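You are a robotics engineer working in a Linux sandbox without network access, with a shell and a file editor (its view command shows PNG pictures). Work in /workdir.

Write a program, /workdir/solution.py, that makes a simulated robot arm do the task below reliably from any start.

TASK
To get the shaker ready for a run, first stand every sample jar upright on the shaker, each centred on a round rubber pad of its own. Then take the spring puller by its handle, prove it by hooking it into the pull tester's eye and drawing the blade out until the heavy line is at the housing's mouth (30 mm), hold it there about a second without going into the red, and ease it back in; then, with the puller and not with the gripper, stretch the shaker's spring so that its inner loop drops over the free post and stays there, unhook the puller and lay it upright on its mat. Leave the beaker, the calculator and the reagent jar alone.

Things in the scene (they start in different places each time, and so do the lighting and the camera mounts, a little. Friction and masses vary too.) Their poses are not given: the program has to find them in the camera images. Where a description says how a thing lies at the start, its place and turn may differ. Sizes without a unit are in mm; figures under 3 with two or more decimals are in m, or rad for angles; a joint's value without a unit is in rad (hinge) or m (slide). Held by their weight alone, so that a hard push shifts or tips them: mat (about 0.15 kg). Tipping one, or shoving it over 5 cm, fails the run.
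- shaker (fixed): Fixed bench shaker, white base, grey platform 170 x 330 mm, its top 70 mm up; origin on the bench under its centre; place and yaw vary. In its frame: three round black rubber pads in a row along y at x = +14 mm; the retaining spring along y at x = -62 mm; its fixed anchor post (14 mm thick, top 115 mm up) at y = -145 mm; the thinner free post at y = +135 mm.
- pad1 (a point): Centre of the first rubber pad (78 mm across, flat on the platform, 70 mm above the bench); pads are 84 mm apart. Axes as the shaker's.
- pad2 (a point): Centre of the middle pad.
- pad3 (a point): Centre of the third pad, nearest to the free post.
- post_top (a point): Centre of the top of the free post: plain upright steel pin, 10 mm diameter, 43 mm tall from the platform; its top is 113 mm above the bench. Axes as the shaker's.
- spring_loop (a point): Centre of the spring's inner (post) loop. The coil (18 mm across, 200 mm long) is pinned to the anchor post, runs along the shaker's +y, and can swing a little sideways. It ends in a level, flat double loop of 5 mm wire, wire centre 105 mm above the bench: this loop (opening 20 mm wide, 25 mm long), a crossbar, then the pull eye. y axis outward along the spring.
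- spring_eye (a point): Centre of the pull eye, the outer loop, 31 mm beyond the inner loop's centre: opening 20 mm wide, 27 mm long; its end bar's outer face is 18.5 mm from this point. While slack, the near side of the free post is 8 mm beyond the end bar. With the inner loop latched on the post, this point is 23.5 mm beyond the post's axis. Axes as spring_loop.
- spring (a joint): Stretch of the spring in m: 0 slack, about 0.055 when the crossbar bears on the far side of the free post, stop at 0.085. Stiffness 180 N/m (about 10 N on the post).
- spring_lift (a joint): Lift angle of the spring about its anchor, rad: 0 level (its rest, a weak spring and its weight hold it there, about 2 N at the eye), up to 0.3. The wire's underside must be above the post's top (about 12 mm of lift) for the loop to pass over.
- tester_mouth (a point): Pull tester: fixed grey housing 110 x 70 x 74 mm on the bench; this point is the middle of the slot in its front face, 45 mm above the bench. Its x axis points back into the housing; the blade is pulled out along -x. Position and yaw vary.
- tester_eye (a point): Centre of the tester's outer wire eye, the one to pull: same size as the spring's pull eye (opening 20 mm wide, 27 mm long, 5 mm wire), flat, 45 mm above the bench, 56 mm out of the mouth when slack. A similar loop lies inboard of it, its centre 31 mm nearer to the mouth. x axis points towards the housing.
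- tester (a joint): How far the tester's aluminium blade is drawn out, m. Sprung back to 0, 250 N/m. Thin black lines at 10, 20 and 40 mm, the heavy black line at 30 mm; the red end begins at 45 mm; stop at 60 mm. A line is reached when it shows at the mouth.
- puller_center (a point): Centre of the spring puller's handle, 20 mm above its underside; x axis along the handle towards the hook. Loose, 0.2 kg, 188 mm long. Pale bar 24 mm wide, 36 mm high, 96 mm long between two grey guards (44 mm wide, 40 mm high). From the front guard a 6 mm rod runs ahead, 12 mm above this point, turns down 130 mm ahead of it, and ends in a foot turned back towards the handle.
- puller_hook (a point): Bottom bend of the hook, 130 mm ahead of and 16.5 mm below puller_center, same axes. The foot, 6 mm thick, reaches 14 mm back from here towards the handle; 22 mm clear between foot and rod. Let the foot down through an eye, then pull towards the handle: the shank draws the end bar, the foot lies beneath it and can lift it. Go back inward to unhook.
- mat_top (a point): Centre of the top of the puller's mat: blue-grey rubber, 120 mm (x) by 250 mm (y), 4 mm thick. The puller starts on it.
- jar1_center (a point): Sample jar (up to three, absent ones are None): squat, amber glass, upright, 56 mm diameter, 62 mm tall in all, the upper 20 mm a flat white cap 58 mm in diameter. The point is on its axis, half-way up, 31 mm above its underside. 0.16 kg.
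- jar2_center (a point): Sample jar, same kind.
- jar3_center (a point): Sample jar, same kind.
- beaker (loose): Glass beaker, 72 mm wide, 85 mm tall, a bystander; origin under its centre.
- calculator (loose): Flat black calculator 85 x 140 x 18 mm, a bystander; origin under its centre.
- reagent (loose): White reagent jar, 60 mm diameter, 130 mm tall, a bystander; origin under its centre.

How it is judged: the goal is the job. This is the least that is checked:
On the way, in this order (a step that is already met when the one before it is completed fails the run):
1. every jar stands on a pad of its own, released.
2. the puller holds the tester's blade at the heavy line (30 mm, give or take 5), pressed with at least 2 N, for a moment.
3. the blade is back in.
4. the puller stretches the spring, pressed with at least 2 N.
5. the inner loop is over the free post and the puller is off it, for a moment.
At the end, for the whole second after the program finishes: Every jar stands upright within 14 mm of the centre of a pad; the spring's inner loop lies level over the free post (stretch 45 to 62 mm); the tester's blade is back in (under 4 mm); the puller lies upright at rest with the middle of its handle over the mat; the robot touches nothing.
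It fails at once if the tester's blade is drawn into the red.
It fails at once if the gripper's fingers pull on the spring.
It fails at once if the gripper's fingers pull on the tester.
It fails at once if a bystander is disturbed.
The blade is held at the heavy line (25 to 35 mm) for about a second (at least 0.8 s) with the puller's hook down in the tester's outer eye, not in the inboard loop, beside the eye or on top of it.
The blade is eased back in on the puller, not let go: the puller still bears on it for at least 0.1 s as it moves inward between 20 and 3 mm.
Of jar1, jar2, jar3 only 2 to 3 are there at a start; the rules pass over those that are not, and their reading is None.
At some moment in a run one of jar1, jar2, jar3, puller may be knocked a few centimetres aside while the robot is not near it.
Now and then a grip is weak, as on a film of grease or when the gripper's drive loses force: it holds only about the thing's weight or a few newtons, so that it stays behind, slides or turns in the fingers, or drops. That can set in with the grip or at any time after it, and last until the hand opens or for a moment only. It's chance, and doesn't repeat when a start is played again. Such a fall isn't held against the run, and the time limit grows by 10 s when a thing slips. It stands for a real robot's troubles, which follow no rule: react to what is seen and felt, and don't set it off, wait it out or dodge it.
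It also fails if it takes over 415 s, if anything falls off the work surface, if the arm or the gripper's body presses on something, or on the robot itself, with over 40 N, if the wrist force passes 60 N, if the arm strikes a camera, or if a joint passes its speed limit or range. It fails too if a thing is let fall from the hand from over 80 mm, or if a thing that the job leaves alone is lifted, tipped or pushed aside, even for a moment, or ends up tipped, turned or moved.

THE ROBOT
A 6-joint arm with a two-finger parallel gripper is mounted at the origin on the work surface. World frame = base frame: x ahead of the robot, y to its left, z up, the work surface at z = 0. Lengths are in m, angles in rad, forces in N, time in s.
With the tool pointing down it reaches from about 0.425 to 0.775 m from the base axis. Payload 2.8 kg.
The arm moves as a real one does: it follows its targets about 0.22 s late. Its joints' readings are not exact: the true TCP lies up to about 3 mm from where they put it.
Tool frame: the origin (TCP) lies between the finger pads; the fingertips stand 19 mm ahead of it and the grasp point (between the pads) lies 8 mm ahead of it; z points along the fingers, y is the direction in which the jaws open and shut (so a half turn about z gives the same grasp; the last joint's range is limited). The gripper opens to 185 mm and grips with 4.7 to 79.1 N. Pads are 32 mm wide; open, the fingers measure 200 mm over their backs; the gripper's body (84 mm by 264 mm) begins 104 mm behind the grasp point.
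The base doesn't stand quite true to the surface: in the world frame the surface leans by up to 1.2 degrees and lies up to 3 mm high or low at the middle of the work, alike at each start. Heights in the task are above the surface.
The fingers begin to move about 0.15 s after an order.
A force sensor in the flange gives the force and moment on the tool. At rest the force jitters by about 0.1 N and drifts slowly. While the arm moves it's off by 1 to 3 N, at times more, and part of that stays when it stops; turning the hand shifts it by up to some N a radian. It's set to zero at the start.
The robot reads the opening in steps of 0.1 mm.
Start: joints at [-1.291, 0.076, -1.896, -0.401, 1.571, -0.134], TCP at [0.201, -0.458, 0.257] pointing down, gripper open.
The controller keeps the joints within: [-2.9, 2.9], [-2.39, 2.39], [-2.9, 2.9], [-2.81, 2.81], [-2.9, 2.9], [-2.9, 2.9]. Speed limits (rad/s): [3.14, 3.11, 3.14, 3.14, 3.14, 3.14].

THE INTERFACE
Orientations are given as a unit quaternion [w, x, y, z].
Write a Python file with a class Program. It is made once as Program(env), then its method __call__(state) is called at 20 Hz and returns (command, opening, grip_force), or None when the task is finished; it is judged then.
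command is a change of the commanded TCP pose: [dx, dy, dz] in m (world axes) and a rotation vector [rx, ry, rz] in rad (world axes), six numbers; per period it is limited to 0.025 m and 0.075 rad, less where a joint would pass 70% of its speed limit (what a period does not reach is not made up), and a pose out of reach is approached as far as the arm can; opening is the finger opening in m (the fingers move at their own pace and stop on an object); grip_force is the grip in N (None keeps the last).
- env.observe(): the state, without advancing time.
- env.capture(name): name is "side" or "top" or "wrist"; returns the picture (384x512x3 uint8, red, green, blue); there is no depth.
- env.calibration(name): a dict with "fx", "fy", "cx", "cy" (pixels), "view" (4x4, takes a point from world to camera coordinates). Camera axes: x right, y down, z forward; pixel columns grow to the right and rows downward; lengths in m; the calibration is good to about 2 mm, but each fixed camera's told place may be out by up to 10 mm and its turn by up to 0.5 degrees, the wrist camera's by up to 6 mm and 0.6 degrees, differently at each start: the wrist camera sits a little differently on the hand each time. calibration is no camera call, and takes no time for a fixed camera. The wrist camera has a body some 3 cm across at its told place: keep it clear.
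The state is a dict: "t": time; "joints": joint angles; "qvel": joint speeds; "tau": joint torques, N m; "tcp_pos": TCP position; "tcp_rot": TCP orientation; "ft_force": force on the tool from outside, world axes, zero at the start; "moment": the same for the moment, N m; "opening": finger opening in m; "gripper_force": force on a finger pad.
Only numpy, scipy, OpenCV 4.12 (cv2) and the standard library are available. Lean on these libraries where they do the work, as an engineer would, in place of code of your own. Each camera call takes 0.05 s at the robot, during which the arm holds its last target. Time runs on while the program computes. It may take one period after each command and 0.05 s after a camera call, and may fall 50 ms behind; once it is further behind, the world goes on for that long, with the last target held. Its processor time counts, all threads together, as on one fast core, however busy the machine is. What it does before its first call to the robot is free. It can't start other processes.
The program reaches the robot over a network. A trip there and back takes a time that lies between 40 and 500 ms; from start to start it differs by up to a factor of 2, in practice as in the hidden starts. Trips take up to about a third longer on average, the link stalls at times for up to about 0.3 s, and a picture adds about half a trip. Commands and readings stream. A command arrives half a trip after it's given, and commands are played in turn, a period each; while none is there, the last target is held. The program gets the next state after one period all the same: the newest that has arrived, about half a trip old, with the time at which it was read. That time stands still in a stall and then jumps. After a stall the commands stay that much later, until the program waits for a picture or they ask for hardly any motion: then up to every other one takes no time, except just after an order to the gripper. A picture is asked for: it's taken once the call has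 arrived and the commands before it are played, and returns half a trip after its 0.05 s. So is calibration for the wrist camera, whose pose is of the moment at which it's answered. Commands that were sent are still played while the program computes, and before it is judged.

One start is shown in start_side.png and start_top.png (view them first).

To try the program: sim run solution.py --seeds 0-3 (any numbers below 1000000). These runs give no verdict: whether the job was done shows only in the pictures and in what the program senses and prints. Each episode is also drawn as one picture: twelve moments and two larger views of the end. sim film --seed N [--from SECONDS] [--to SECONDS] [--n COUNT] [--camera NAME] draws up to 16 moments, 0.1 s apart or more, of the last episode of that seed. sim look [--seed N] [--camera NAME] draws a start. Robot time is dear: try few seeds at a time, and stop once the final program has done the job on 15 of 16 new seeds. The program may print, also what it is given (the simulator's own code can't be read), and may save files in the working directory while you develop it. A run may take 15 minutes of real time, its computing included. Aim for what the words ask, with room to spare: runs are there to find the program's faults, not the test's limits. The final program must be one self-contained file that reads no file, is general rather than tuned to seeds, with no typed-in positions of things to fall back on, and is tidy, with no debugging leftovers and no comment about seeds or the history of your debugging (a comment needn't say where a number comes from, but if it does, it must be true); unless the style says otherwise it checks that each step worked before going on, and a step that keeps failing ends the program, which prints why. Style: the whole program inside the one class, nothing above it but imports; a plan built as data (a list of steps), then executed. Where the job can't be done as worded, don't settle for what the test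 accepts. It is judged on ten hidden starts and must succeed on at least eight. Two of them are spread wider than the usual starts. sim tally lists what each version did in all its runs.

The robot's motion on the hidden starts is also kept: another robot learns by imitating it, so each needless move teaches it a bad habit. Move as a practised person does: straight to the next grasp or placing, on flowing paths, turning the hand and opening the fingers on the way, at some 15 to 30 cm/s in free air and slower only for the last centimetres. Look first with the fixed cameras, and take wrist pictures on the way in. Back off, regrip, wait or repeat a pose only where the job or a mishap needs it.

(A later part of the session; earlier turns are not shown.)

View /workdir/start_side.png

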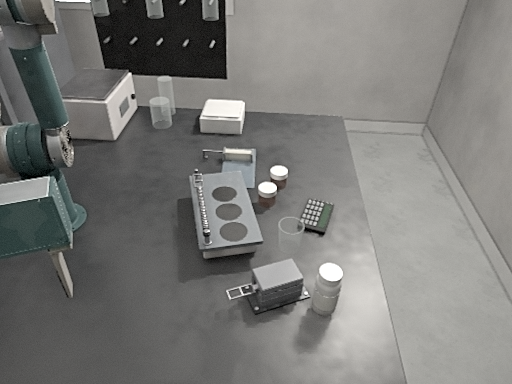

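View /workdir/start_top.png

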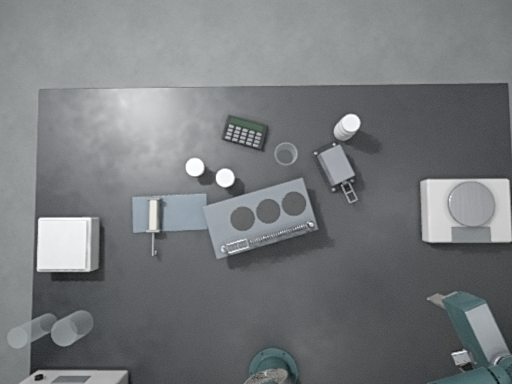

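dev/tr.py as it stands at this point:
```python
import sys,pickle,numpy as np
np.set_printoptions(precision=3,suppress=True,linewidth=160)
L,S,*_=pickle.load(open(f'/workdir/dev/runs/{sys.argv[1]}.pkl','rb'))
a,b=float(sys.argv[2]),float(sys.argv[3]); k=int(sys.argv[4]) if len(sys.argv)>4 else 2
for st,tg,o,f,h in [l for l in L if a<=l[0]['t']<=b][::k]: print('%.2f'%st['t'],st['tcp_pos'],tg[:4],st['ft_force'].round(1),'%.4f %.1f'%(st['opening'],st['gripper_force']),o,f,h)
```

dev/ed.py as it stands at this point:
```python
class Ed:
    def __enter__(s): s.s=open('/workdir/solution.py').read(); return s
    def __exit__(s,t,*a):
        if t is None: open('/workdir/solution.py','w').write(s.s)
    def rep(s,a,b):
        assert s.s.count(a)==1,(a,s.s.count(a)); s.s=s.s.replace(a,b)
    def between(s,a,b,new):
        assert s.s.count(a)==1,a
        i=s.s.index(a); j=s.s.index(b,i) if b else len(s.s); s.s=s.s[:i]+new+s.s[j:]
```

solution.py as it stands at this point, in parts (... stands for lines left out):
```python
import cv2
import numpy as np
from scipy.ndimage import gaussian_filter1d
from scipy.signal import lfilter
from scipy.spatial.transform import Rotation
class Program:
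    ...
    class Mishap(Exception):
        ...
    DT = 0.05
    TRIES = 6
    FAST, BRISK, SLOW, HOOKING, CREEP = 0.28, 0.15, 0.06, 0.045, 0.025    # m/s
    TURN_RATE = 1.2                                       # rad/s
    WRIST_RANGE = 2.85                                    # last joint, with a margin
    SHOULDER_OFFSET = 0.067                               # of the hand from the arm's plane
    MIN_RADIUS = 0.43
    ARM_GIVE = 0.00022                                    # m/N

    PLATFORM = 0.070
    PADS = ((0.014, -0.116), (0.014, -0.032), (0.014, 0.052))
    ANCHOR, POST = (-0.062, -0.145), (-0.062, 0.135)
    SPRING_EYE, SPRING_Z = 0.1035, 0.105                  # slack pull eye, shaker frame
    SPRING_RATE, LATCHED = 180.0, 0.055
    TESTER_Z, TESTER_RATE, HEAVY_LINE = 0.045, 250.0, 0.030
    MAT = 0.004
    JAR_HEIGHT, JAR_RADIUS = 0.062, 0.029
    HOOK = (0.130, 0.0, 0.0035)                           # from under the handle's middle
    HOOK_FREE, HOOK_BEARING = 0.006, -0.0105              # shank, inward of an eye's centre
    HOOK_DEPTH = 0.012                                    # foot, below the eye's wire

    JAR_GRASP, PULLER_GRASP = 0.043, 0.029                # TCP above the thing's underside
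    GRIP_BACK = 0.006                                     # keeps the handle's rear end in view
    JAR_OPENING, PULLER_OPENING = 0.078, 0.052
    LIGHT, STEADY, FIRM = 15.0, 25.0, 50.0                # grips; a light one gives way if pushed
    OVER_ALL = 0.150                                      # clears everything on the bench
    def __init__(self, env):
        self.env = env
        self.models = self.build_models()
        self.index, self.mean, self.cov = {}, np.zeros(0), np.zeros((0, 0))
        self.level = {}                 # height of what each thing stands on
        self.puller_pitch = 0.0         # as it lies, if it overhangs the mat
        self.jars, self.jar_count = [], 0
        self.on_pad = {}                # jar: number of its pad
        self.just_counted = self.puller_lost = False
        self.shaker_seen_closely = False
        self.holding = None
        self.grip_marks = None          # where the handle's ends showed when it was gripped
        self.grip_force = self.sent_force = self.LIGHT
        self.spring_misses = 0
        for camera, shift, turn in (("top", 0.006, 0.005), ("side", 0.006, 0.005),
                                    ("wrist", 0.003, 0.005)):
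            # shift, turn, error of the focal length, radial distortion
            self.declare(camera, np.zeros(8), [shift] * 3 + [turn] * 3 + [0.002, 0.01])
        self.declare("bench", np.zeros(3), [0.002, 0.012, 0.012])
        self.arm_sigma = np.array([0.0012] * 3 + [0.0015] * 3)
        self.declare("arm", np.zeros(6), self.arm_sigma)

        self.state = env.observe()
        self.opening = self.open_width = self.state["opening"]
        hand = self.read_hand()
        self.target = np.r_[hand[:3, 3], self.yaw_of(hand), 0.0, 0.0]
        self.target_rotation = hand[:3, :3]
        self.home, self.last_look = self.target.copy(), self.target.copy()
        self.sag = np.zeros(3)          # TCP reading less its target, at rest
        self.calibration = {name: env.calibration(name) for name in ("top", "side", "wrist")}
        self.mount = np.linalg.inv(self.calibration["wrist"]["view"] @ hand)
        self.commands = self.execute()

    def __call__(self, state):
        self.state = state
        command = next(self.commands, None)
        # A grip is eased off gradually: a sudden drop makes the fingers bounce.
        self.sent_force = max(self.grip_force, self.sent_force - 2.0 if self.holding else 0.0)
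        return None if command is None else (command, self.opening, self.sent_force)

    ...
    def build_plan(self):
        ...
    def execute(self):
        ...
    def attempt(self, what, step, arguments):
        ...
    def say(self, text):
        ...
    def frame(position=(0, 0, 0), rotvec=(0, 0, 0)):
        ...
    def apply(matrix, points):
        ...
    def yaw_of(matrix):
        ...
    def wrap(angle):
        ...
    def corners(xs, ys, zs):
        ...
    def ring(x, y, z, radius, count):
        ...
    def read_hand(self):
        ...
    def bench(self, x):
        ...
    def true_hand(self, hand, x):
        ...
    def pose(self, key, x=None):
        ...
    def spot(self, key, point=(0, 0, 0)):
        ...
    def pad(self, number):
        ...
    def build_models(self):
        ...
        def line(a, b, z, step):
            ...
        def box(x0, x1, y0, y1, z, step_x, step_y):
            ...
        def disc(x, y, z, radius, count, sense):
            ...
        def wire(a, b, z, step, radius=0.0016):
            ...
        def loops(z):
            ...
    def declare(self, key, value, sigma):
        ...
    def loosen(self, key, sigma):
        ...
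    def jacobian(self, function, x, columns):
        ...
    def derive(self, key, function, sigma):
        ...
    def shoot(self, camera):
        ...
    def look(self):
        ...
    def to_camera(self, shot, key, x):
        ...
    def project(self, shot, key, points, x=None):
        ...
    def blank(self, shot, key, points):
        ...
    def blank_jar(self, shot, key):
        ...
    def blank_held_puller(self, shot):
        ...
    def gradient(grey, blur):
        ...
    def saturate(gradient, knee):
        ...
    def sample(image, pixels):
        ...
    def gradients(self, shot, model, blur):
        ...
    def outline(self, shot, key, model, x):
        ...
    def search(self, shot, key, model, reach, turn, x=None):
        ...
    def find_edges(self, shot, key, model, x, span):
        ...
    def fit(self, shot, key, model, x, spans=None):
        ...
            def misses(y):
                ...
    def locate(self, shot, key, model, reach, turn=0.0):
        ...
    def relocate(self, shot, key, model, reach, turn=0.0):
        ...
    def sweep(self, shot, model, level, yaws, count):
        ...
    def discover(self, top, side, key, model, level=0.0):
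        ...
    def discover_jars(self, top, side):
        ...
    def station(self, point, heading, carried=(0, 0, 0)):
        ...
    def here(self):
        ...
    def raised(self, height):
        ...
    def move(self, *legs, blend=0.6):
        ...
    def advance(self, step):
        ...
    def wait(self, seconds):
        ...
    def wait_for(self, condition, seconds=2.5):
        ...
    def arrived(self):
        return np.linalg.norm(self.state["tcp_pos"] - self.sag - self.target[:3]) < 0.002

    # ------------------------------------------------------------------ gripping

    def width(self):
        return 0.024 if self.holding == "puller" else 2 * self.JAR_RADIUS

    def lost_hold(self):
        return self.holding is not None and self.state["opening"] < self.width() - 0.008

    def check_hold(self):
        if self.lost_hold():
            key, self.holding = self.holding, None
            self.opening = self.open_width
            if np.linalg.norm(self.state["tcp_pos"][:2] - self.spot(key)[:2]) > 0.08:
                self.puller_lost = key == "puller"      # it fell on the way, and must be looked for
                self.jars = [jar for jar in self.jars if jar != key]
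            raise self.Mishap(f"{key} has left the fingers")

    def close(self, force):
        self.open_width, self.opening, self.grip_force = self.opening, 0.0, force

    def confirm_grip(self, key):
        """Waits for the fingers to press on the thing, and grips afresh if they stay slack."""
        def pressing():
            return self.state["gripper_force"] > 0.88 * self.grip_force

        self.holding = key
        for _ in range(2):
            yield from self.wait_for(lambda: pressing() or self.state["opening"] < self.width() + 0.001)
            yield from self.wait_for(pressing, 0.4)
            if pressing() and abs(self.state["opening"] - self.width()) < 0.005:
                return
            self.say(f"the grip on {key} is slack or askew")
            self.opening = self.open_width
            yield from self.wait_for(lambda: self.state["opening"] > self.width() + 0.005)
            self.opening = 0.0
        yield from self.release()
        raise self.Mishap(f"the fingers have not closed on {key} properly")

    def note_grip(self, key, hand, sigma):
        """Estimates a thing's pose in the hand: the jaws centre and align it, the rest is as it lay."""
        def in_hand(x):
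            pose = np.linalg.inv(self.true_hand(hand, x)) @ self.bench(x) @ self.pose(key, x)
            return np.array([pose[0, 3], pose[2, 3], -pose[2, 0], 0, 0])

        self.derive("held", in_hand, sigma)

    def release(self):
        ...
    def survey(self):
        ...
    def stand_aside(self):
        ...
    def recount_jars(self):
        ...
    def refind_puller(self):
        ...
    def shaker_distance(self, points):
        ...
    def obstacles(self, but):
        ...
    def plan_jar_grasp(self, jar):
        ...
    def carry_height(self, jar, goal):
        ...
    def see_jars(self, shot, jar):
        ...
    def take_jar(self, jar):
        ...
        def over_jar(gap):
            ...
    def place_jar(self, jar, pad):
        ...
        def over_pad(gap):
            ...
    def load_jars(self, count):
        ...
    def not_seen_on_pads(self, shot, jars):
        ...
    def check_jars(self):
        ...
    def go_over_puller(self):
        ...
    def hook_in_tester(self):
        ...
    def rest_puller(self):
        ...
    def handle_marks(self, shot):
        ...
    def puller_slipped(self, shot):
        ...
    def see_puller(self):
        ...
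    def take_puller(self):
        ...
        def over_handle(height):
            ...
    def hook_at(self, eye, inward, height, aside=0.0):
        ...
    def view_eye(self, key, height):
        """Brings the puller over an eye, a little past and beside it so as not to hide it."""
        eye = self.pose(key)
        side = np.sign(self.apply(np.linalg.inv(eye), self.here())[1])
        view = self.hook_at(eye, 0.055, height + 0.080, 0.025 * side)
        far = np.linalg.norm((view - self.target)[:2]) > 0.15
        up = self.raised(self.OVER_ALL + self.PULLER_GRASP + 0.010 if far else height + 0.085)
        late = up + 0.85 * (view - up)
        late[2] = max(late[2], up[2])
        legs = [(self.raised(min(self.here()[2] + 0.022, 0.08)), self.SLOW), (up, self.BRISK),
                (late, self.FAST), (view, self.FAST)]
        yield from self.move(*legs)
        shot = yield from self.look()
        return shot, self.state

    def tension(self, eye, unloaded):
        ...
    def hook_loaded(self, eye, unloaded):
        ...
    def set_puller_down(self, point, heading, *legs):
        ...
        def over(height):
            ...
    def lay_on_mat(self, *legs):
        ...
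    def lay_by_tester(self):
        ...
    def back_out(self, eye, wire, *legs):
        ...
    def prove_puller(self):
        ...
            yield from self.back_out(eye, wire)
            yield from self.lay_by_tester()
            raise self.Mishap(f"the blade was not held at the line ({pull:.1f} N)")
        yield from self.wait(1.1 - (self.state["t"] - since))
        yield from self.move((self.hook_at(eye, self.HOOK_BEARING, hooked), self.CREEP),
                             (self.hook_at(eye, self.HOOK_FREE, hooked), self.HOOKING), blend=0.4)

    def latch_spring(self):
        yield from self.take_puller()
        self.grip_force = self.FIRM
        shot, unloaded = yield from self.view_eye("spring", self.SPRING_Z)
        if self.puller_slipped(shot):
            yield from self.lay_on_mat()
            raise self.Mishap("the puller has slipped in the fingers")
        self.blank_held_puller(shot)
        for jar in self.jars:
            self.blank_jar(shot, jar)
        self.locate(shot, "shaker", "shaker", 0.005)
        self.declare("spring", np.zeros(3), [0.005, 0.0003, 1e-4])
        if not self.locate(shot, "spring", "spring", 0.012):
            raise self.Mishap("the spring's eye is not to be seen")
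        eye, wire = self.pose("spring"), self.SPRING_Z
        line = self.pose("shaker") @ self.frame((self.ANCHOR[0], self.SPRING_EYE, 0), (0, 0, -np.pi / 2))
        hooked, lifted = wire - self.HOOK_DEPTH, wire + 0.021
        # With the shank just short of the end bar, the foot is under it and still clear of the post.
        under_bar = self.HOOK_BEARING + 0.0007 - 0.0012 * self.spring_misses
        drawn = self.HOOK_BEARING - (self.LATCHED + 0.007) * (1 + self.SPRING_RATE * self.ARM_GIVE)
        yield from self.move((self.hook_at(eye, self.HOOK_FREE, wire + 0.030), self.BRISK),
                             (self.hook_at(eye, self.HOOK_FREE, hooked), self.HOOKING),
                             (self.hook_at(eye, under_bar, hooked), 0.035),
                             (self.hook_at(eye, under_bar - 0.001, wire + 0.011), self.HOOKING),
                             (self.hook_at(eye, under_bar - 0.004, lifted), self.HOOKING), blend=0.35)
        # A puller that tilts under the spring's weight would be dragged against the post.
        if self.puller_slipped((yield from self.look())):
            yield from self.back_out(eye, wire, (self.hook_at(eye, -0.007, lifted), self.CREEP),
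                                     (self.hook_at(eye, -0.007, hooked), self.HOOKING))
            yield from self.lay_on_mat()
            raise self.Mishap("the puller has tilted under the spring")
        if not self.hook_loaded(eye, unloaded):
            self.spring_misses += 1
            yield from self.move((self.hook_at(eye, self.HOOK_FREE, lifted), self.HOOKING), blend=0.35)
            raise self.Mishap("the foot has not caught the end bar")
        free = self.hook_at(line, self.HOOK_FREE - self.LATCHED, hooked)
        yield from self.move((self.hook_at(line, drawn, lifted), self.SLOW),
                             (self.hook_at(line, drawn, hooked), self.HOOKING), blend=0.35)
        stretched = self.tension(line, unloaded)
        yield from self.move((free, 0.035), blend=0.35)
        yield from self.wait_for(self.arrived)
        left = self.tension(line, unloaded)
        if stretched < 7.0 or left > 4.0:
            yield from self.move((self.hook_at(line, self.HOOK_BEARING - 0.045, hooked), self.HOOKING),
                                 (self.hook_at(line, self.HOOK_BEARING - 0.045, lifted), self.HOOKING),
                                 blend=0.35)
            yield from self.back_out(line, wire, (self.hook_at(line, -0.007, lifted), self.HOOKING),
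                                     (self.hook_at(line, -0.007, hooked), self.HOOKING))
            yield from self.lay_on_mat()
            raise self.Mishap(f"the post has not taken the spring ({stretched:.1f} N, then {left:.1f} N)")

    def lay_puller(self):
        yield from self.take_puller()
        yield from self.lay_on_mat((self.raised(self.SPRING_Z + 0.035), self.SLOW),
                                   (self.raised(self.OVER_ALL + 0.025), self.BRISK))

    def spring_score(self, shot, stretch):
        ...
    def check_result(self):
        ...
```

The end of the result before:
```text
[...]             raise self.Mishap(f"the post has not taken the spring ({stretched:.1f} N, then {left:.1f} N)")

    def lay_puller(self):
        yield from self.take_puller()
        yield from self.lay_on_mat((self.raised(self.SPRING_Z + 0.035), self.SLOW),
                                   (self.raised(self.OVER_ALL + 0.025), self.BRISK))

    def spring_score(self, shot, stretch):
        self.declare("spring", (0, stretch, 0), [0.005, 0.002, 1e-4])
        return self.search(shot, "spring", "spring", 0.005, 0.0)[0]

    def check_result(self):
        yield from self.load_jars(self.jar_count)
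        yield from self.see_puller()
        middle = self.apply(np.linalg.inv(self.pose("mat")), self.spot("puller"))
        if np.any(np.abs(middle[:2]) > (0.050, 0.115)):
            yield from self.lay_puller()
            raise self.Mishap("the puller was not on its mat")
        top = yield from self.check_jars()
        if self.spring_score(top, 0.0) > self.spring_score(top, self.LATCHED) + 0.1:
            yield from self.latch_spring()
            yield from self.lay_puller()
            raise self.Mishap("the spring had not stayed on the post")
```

```bash
cd /workdir; python3 dev/tr.py 6c9c58 31.4 34.2 2; echo; python3 dev/tr.py 6c9c58 38.4 40.7 2
```

```text
31.52 [ 0.417 -0.294  0.029] [ 0.417 -0.293  0.028 -0.296] [-1.   1.   6.3] 0.0239 25.0 0.0 15.0 puller
31.62 [ 0.417 -0.294  0.029] [ 0.418 -0.294  0.029 -0.296] [-1.   0.9  6.1] 0.0239 25.0 0.0 15.0 puller
31.73 [ 0.417 -0.294  0.029] [ 0.42  -0.295  0.03  -0.297] [-0.9  0.9  6.2] 0.0239 25.0 0.0 15.0 puller
31.82 [ 0.417 -0.294  0.029] [ 0.421 -0.296  0.031 -0.297] [-0.9  0.8  6.3] 0.0239 25.0 0.0 15.0 puller
31.92 [ 0.417 -0.294  0.029] [ 0.423 -0.297  0.033 -0.297] [-0.9  0.7  6.2] 0.0240 23.0 0.0 15.0 puller
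31.92 [ 0.417 -0.294  0.029] [ 0.425 -0.298  0.034 -0.297] [-0.9  0.7  6.2] 0.0240 23.0 0.0 15.0 puller
32.13 [ 0.417 -0.294  0.029] [ 0.427 -0.299  0.035 -0.298] [-0.6  0.5  5.8] 0.0240 15.0 0.0 15.0 puller
32.24 [ 0.417 -0.294  0.029] [ 0.429 -0.3    0.036 -0.298] [ 1.1 -1.5  1.6] 0.0240 14.2 0.0 15.0 puller
32.34 [ 0.416 -0.293  0.029] [ 0.431 -0.301  0.038 -0.298] [0.2 0.6 1. ] 0.0240 12.5 0.0 15.0 puller
32.44 [ 0.417 -0.294  0.029] [ 0.432 -0.302  0.039 -0.299] [ 0.1  1.  -1.4] 0.0240 12.5 0.0 15.0 puller
32.54 [ 0.419 -0.295  0.029] [ 0.432 -0.302  0.041 -0.299] [-0.3  0.4 -1.5] 0.0240 12.5 0.0 15.0 puller
32.64 [ 0.421 -0.296  0.03 ] [ 0.431 -0.301  0.043 -0.299] [-0.5  0.1 -1.6] 0.0240 12.5 0.0 15.0 puller
32.70 [ 0.422 -0.297  0.032] [ 0.43  -0.301  0.046 -0.299] [ 0.4  0.4 -1.4] 0.0240 12.5 0.0 15.0 puller
32.78 [ 0.424 -0.298  0.033] [ 0.43  -0.301  0.052 -0.299] [-0.2  0.5 -2. ] 0.0240 12.5 0.0 15.0 puller
32.92 [ 0.427 -0.299  0.036] [ 0.43  -0.301  0.058 -0.299] [ 0.7  0.2 -1.6] 0.0240 12.5 0.0 15.0 puller
33.02 [ 0.429 -0.3    0.037] [ 0.43  -0.301  0.064 -0.299] [ 0.6  0.3 -1.9] 0.0240 12.5 0.0 15.0 puller
33.14 [ 0.431 -0.301  0.039] [ 0.43  -0.301  0.07  -0.299] [ 0.6 -0.2 -2. ] 0.0240 12.5 0.0 15.0 puller
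33.23 [ 0.432 -0.302  0.04 ] [ 0.43  -0.301  0.076 -0.299] [ 0.5  0.3 -1.8] 0.0240 12.5 0.0 15.0 puller
33.33 [ 0.432 -0.302  0.042] [ 0.43  -0.302  0.082 -0.299] [ 0.2 -0.1 -2.1] 0.0240 12.5 0.0 15.0 puller
33.42 [ 0.431 -0.302  0.044] [ 0.43  -0.302  0.088 -0.299] [ 0.2  0.1 -1.9] 0.0240 12.5 0.0 15.0 puller
33.52 [ 0.431 -0.301  0.048] [ 0.43  -0.302  0.094 -0.299] [ 0.1  0.  -2. ] 0.0239 12.5 0.0 15.0 puller
33.64 [ 0.43  -0.3    0.054] [ 0.43  -0.302  0.099 -0.299] [ 0.7  0.4 -1.4] 0.0222 12.1 0.0 15.0 puller
33.73 [ 0.431 -0.301  0.06 ] [ 0.43  -0.302  0.101 -0.299] [ 0.4  0.7 -0.5] 0.0042 0.0 0.0 15.0 puller
33.80 [ 0.431 -0.301  0.064] [ 0.43  -0.302  0.102 -0.299] [ 0.4 -0.4 -0.5] 0.0009 0.0 0.0 15.0 puller
33.90 [ 0.431 -0.301  0.07 ] [ 0.43  -0.302  0.102 -0.299] [ 0.4 -0.6 -0.6] 0.0004 0.0 0.052 15.0 None
33.98 [ 0.43  -0.301  0.075] [ 0.43  -0.302  0.103 -0.299] [ 1.  -0.3 -0.3] 0.0004 0.0 0.052 15.0 None
34.15 [ 0.43  -0.302  0.085] [ 0.43  -0.302  0.108 -0.299] [ 0.9  0.8 -0.5] 0.0004 0.0 0.052 15.0 None

38.52 [ 0.428 -0.299  0.03 ] [ 0.428 -0.298  0.029 -0.296] [-0.7  0.7  6. ] 0.0239 25.0 0.0 15.0 puller
38.62 [ 0.428 -0.299  0.03 ] [ 0.429 -0.299  0.03  -0.296] [-0.8  0.6  6. ] 0.0239 25.0 0.0 15.0 puller
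38.74 [ 0.428 -0.299  0.03 ] [ 0.429 -0.299  0.032 -0.297] [-0.6  0.7  5.9] 0.0239 25.0 0.0 15.0 puller
38.83 [ 0.428 -0.299  0.03 ] [ 0.43  -0.3    0.034 -0.298] [-0.7  0.5  5.8] 0.0239 25.0 0.0 15.0 puller
38.88 [ 0.428 -0.299  0.03 ] [ 0.431 -0.301  0.037 -0.298] [-0.4  0.4  5.7] 0.0240 23.0 0.0 15.0 puller
38.98 [ 0.428 -0.299  0.03 ] [ 0.432 -0.301  0.039 -0.299] [-0.4  0.4  5.7] 0.0240 19.0 0.0 15.0 puller
39.07 [ 0.428 -0.299  0.03 ] [ 0.431 -0.301  0.041 -0.299] [-0.3  0.1  5.4] 0.0240 15.0 0.0 15.0 puller
39.07 [ 0.428 -0.299  0.03 ] [ 0.43  -0.301  0.043 -0.299] [-0.3  0.1  5.4] 0.0240 15.0 0.0 15.0 puller
39.30 [ 0.427 -0.297  0.028] [ 0.429 -0.301  0.047 -0.299] [ 0.5 -0.1 -1. ] 0.0240 4.6 0.0 15.0 puller
39.40 [ 0.428 -0.298  0.031] [ 0.429 -0.301  0.052 -0.299] [ 0.8 -0.2 -0.9] 0.0240 4.6 0.0 15.0 puller
39.50 [ 0.429 -0.3    0.034] [ 0.429 -0.301  0.058 -0.299] [ 0.7  0.3 -0.3] 0.0240 4.6 0.0 15.0 puller
39.59 [ 0.43  -0.3    0.035] [ 0.429 -0.301  0.064 -0.299] [ 1.3  0.4 -1. ] 0.0240 4.6 0.0 15.0 puller
39.73 [ 0.431 -0.301  0.037] [ 0.429 -0.301  0.07  -0.299] [ 0.8  0.1 -1.1] 0.0240 4.6 0.0 15.0 puller
39.83 [ 0.431 -0.301  0.04 ] [ 0.429 -0.301  0.076 -0.299] [ 0.9  0.1 -0.4] 0.0240 4.6 0.0 15.0 puller
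39.92 [ 0.431 -0.301  0.042] [ 0.429 -0.301  0.082 -0.299] [ 0.5  0.4 -1.6] 0.0240 4.6 0.0 15.0 puller
40.02 [ 0.431 -0.301  0.044] [ 0.429 -0.301  0.088 -0.299] [ 0.8  0.2 -0.9] 0.0240 4.6 0.0 15.0 puller
40.13 [ 0.431 -0.301  0.049] [ 0.429 -0.301  0.094 -0.299] [ 0.5 -0.6 -1.6] 0.0240 4.6 0.0 15.0 puller
40.23 [ 0.43  -0.3    0.053] [ 0.429 -0.301  0.099 -0.299] [-0.2 -0.7 -0.8] 0.0235 4.5 0.0 15.0 puller
40.33 [ 0.429 -0.299  0.059] [ 0.429 -0.301  0.101 -0.299] [-0.1  1.  -0.6] 0.0048 0.0 0.0 15.0 puller
40.43 [ 0.429 -0.3    0.065] [ 0.429 -0.301  0.102 -0.299] [ 1.   0.3 -0.6] 0.0005 0.0 0.0 15.0 puller
40.53 [ 0.429 -0.301  0.071] [ 0.429 -0.301  0.102 -0.299] [-0.3  0.7 -0.4] 0.0004 0.0 0.052 15.0 None
40.54 [ 0.429 -0.301  0.071] [ 0.429 -0.301  0.104 -0.299] [-0.2  0.7 -0.5] 0.0004 0.0 0.052 15.0 None
40.62 [ 0.429 -0.301  0.076] [ 0.429 -0.301  0.109 -0.299] [ 0.1  0.  -0.6] 0.0004 0.0 0.052 15.0 None
```

```bash
cd /workdir/dev; python3 - <<'E'
from ed import Ed
with Ed() as e:
    e.between("    def lost_hold","    def close(",'''    def slack(self):
        return self.state["gripper_force"] < 0.88 * min(self.grip_force, self.closing_force)

    def lost_hold(self):
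        """Whether the thing has gone, or the grip has failed while it is hardly off its support."""
        if self.holding is None:
            return False
        return (self.state["opening"] < self.width() - 0.008
                or self.slack() and np.linalg.norm(self.target[:3] - self.closed_at) < 0.025)

    def check_hold(self):
        if self.lost_hold():
            key, self.holding = self.holding, None
            self.opening = self.open_width
            if np.linalg.norm(self.state["tcp_pos"][:2] - self.spot(key)[:2]) > 0.08:
                self.puller_lost = key == "puller"      # it fell on the way, and must be looked for
                self.jars = [jar for jar in self.jars if jar != key]
            raise self.Mishap(f"the grip on {key} has failed")

''')
    e.between("    def close(","    def note_grip",'''    def close(self, force):
        self.open_width, self.opening = self.opening, 0.0
        self.grip_force = self.closing_force = force
        self.closed_at = self.target[:3].copy()

    def confirm_grip(self, key):
        """Waits for the fingers to press on the thing, and grips afresh if they stay slack."""
        self.holding = key
        for _ in range(2):
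            yield from self.wait_for(lambda: not self.slack()
                                     or self.state["opening"] < self.width() + 0.001)
            yield from self.wait_for(lambda: not self.slack(), 0.4)
            if not self.slack() and abs(self.state["opening"] - self.width()) < 0.005:
                return
            self.say(f"the grip on {key} is slack or askew")
            self.opening = self.open_width
            yield from self.wait_for(lambda: self.state["opening"] > self.width() + 0.005)
            self.opening = 0.0
        yield from self.release()
        raise self.Mishap(f"the fingers have not closed on {key} properly")

''')
    e.between("        self.level = {}  ","        for camera, shift",'''        self.level = {}                 # height of what each thing stands on
        self.puller_pitch = 0.0         # as it lies, if it is not flat on one surface
        self.puller_lost = False
        self.jars, self.jar_count = [], 0
        self.on_pad = {}                # jar: number of its pad
        self.just_counted = self.shaker_seen_closely = False
        self.holding = self.closed_at = None
        self.grip_marks = None          # where the handle's ends showed when it was gripped
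        self.grip_force = self.closing_force = self.sent_force = self.LIGHT
        self.spring_misses = 0
        self.forces = []                # every wrist force reading so far
''')
    e.rep("        self.state = state\n","        self.state = state\n        self.forces.append(state[\"ft_force\"])\n")
    e.between("    def latch_spring","    def lay_puller",'''    def lift_spring(self):
        """Hooks the spring's eye and raises it above the post. Gives the unloaded readings."""
        shot, unloaded = yield from self.view_eye("spring", self.SPRING_Z)
        if self.puller_slipped(shot):
            yield from self.lay_on_mat()
            raise self.Mishap("the puller has slipped in the fingers")
        self.blank_held_puller(shot)
        for jar in self.jars:
            self.blank_jar(shot, jar)
        self.locate(shot, "shaker", "shaker", 0.005)
        self.declare("spring", np.zeros(3), [0.005, 0.0003, 1e-4])
        if not self.locate(shot, "spring", "spring", 0.012):
            raise self.Mishap("the spring's eye is not to be seen")
        eye, wire = self.pose("spring"), self.SPRING_Z
        hooked, lifted = wire - self.HOOK_DEPTH, wire + self.SPRING_LIFT
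        # With the shank just short of the end bar, the foot is under it and still clear of the post.
        under_bar = self.HOOK_BEARING + 0.0007 - 0.0012 * self.spring_misses
        yield from self.move((self.hook_at(eye, self.HOOK_FREE, wire + 0.030), self.BRISK),
                             (self.hook_at(eye, self.HOOK_FREE, hooked), self.HOOKING),
                             (self.hook_at(eye, under_bar, hooked), 0.035),
                             (self.hook_at(eye, under_bar - 0.001, wire + 0.011), self.HOOKING),
                             (self.hook_at(eye, under_bar - 0.004, lifted), self.HOOKING), blend=0.35)
        # A puller that tilts under the spring's weight would be dragged against the post.
        if self.puller_slipped((yield from self.look())):
            yield from self.return_spring(eye)
            raise self.Mishap("the puller has tilted under the spring")
        if not self.hook_loaded(eye, unloaded):
            self.spring_misses += 1
            yield from self.move((self.hook_at(eye, self.HOOK_FREE, lifted), self.HOOKING), blend=0.35)
            raise self.Mishap("the foot has not caught the end bar")
        return unloaded

    def return_spring(self, eye, *legs):
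        """Lets the lifted spring back to its rest, and lays the puller down to grip it afresh."""
        wire = self.SPRING_Z
        yield from self.move(*legs, (self.hook_at(eye, -0.007, wire + self.SPRING_LIFT), self.HOOKING),
                             (self.hook_at(eye, -0.007, wire - self.HOOK_DEPTH), self.HOOKING), blend=0.35)
        yield from self.back_out(eye, wire)
        yield from self.lay_on_mat()

    def latch_spring(self):
        yield from self.take_puller()
        self.grip_force = self.FIRM
        unloaded = yield from self.lift_spring()
        line = self.pose("shaker") @ self.frame((self.ANCHOR[0], self.SPRING_EYE, 0), (0, 0, -np.pi / 2))
        hooked, lifted = self.SPRING_Z - self.HOOK_DEPTH, self.SPRING_Z + self.SPRING_LIFT
        drawn = self.HOOK_BEARING - (self.LATCHED + 0.007) * (1 + self.SPRING_RATE * self.ARM_GIVE)
        free, first = self.HOOK_FREE - self.LATCHED, len(self.forces)
        yield from self.move((self.hook_at(line, drawn, lifted), self.SLOW),
                             (self.hook_at(line, drawn, hooked), self.HOOKING),
                             (self.hook_at(line, drawn + 0.002, hooked), 0.01),
                             (self.hook_at(line, free, hooked), 0.035), blend=0.35)
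        yield from self.wait_for(self.arrived)
        peak = np.max((np.array(self.forces[first:]) - unloaded["ft_force"]) @ line[:3, 0])
        left = self.tension(line, unloaded)
        if left > 4.0:
            yield from self.return_spring(line, (self.hook_at(line, free, lifted), self.HOOKING))
            raise self.Mishap(f"the post has not taken the spring, which still pulls {left:.1f} N")
        if peak < 0.8 * self.SPRING_RATE * self.LATCHED:
            raise self.Mishap(f"the spring came off the hook at {peak:.1f} N")

''')
    e.rep("    SPRING_RATE, LATCHED = 180.0, 0.055\n","    SPRING_RATE, LATCHED = 180.0, 0.055\n    SPRING_LIFT = 0.021                                   # foot, above the resting wire\n")
    e.rep("self.raised(min(self.here()[2] + 0.022, 0.08))","self.raised(min(self.here()[2] + 0.022, 0.08))")
E
cd ..; python3 dev/mk.py; sim run dev/rec.py --seeds 100-107 > dev/o1.txt; grep -v "printed\|drawn\|marks\|score 0.0 " dev/o1.txt
```

```text
seed 100: ran (64.84 s, 2.12 s of it while the program computed)
  peaks (forces smoothed over 0.04 s; joint_speed as a share of its limit): {'wrist_N': 12.11, 'joint_speed': 0.48}
    tag 6115a0
       43.2 tension [ 9.  -0.7 -1.4]
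       49.8 nofit wrist shaker shaker
       lift [ 0.7  0.3 -2.3] [ 0.    0.06 -0.  ]
       57.2 tension [-0.2  0.2  0.4]
       spring score 0.055 0.33
      63.3 s  done
       wrist [ 0.0004  0.0021  0.0026  0.0005  0.0005  0.0018 -0.0007  0.0007] bench [-0.0014  0.0087  0.0033] jars [[0.8, 0.9], [-1.4, 1.1]]
seed 101: ran (96.77 s, 2.29 s of it while the program computed)
  peaks (forces smoothed over 0.04 s; joint_speed as a share of its limit): {'wrist_N': 12.15, 'joint_speed': 0.48}
    tag 7b1c0a
       29.8 nofit side jar 2 jar
      34.8 s  load jar 3: a jar has been knocked off its pad
       74.6 tension [ 8.1 -0.1 -1.1]
       lift [ 0.4  0.3 -2.7] [0.01 0.04 0.01]
       88.7 tension [-0.5 -0.1 -0.4]
       spring score 0.055 0.38
      95.2 s  done
       wrist [ 0.001   0.0019  0.003   0.0001  0.0022 -0.0034 -0.0009 -0.001 ] bench [-0.0011  0.0136  0.0059] jars [[-1.4, 1.5], [-0.0, 2.7], [-2.2, 1.4]]
seed 102: ran (77.14 s, 2.11 s of it while the program computed)
  peaks (forces smoothed over 0.04 s; joint_speed as a share of its limit): {'wrist_N': 31.74, 'joint_speed': 0.46}
    tag 6b109d
       19.0 nofit side jar 2 jar
      23.4 s  load jar 2: a jar has been knocked off its pad
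       55.6 tension [ 7.4 -0.5 -1.5]
       lift [ 0.5 -0.4 -2.5] [-0.01  0.06 -0.01]
       69.6 tension [-0.2 -0.3 -0.4]
       spring score 0.055 0.34
      75.6 s  done
       wrist [ 0.0002 -0.0031  0.0061  0.0039  0.0019 -0.0022 -0.0014  0.0015] bench [-0.0031  0.0146  0.0043] jars [[2.7, 1.4], [-1.6, 0.1]]
seed 103: ran (94.07 s, 2.3 s of it while the program computed)
  peaks (forces smoothed over 0.04 s; joint_speed as a share of its limit): {'wrist_N': 18.35, 'joint_speed': 0.45}
    tag 48a090
      20.6 s  load jar 2: the grip on jar 3 has failed
       32.3 nofit wrist jar 2 jar
       55.1 tension [ 7.6 -0.8 -2.1]
      60.6 s  prove the puller: the blade was not held at the line (7.6 N)
       62.9 nofit wrist mat mat
       72.4 tension [ 8.4 -0.5 -2. ]
       lift [ 1.1  0.  -2.3] [ 0.02  0.   -0.01]
       86.6 tension [ 0.1 -0.2  0.3]
       spring score 0.055 0.26
      92.5 s  done
       wrist [ 0.0035  0.0017  0.0039 -0.0003  0.0021  0.001  -0.001   0.0009] bench [-0.0013  0.0106  0.0037] jars [[-0.2, -1.0], [-0.9, 2.1], [-1.3, 1.4]]
seed 104: ran (72.83 s, 2.25 s of it while the program computed)
  peaks (forces smoothed over 0.04 s; joint_speed as a share of its limit): {'wrist_N': 12.1, 'joint_speed': 0.47}
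    tag af8213
       27.6 nofit top jar 2 jar
       28.2 nofit side jar 2 jar
      28.2 s  check the jars: a jar is off its pad
       51.1 tension [ 8.8 -0.5 -0.5]
       lift [ 0.2  0.  -2.2] [ 0.    0.02 -0.  ]
       65.5 tension [-0.9 -0.5 -0. ]
       spring score 0.055 0.35
      71.3 s  done
       wrist [-0.0006  0.002   0.0031  0.0021  0.0024 -0.0002 -0.0006  0.0016] bench [-0.0014  0.0094  0.0099] jars [[-1.1, 0.5], [-1.2, 0.6]]
seed 105: ran (78.33 s, 2.38 s of it while the program computed)
  peaks (forces smoothed over 0.04 s; joint_speed as a share of its limit): {'wrist_N': 12.02, 'joint_speed': 0.48}
    tag 202680
       12.8 nofit wrist held cap
       25.7 nofit top jar 1 jar
       26.3 nofit side jar 1 jar
      26.3 s  check the jars: a jar is off its pad
      42.9 s  prove the puller: the grip on puller has failed
       57.0 tension [ 7.7  0.4 -1. ]
       lift [ 0.5 -0.2 -2.4] [ 0.02  0.09 -0.01]
       71.0 tension [-1.  -0.   0.5]
       spring score 0.055 0.36
      76.8 s  done
       wrist [ 0.0061 -0.0018  0.0021  0.0005 -0.0023 -0.0064  0.0001 -0.0007] bench [-0.0018  0.0113  0.0052] jars [[4.5, -1.8], [8.0, 5.9]]
seed 106: ran (103.92 s, 2.59 s of it while the program computed)
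  peaks (forces smoothed over 0.04 s; joint_speed as a share of its limit): {'wrist_N': 38.07, 'joint_speed': 0.51}
    tag b062ab
       40.5 tension [ 7.  -0.4 -1.8]
      46.0 s  prove the puller: the blade was not held at the line (7.0 N)
       48.3 nofit wrist mat mat
       57.6 tension [ 8.  -0.1 -2.2]
       lift [ 0.9  0.1 -2.4] [ 0.    0.01 -0.  ]
       71.7 tension [ 0.1  0.3 -0.2]
       77.8 nofit top jar 2 jar
       78.5 nofit side jar 2 jar
      78.5 s  check the result: a jar is off its pad
      84.1 s  the grip on jar 2 is slack or askew
      84.1 s  the grip on jar 2 is slack or askew
      84.4 s  check the result: the fingers have not closed on jar 2 properly
      89.0 s  the grip on jar 2 is slack or askew
      89.0 s  the grip on jar 2 is slack or askew
      89.3 s  check the result: the fingers have not closed on jar 2 properly
       spring score 0.055 0.31
     102.3 s  done
       wrist [ 0.0017 -0.0017 -0.0005 -0.0033 -0.0006  0.0001 -0.0006 -0.0045] bench [-0.001   0.0081 -0.0052] jars [[-2.2, -1.4], [-1.2, -1.0]]
seed 107: ran (76.48 s, 2.33 s of it while the program computed)
  peaks (forces smoothed over 0.04 s; joint_speed as a share of its limit): {'wrist_N': 17.31, 'joint_speed': 0.49}
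    tag 29ca20
       39.6 tension [ 8.4  1.1 -4.6]
       lift [ 0.6 -0.3 -2.6] [ 0.02 -0.04 -0.02]
       53.9 tension [-1.3  0.6  0.5]
       60.0 nofit top jar 1 jar
       60.6 nofit side jar 1 jar
      60.6 s  check the result: a jar is off its pad
       spring score 0.055 0.35
      74.9 s  done
       wrist [ 0.002  -0.0011  0.0046  0.0023 -0.0002 -0.0034 -0.0002  0.0042] bench [-0.0026  0.0116  0.0056] jars [[-2.2, 3.1], [-1.0, 0.1]]
8 run
```

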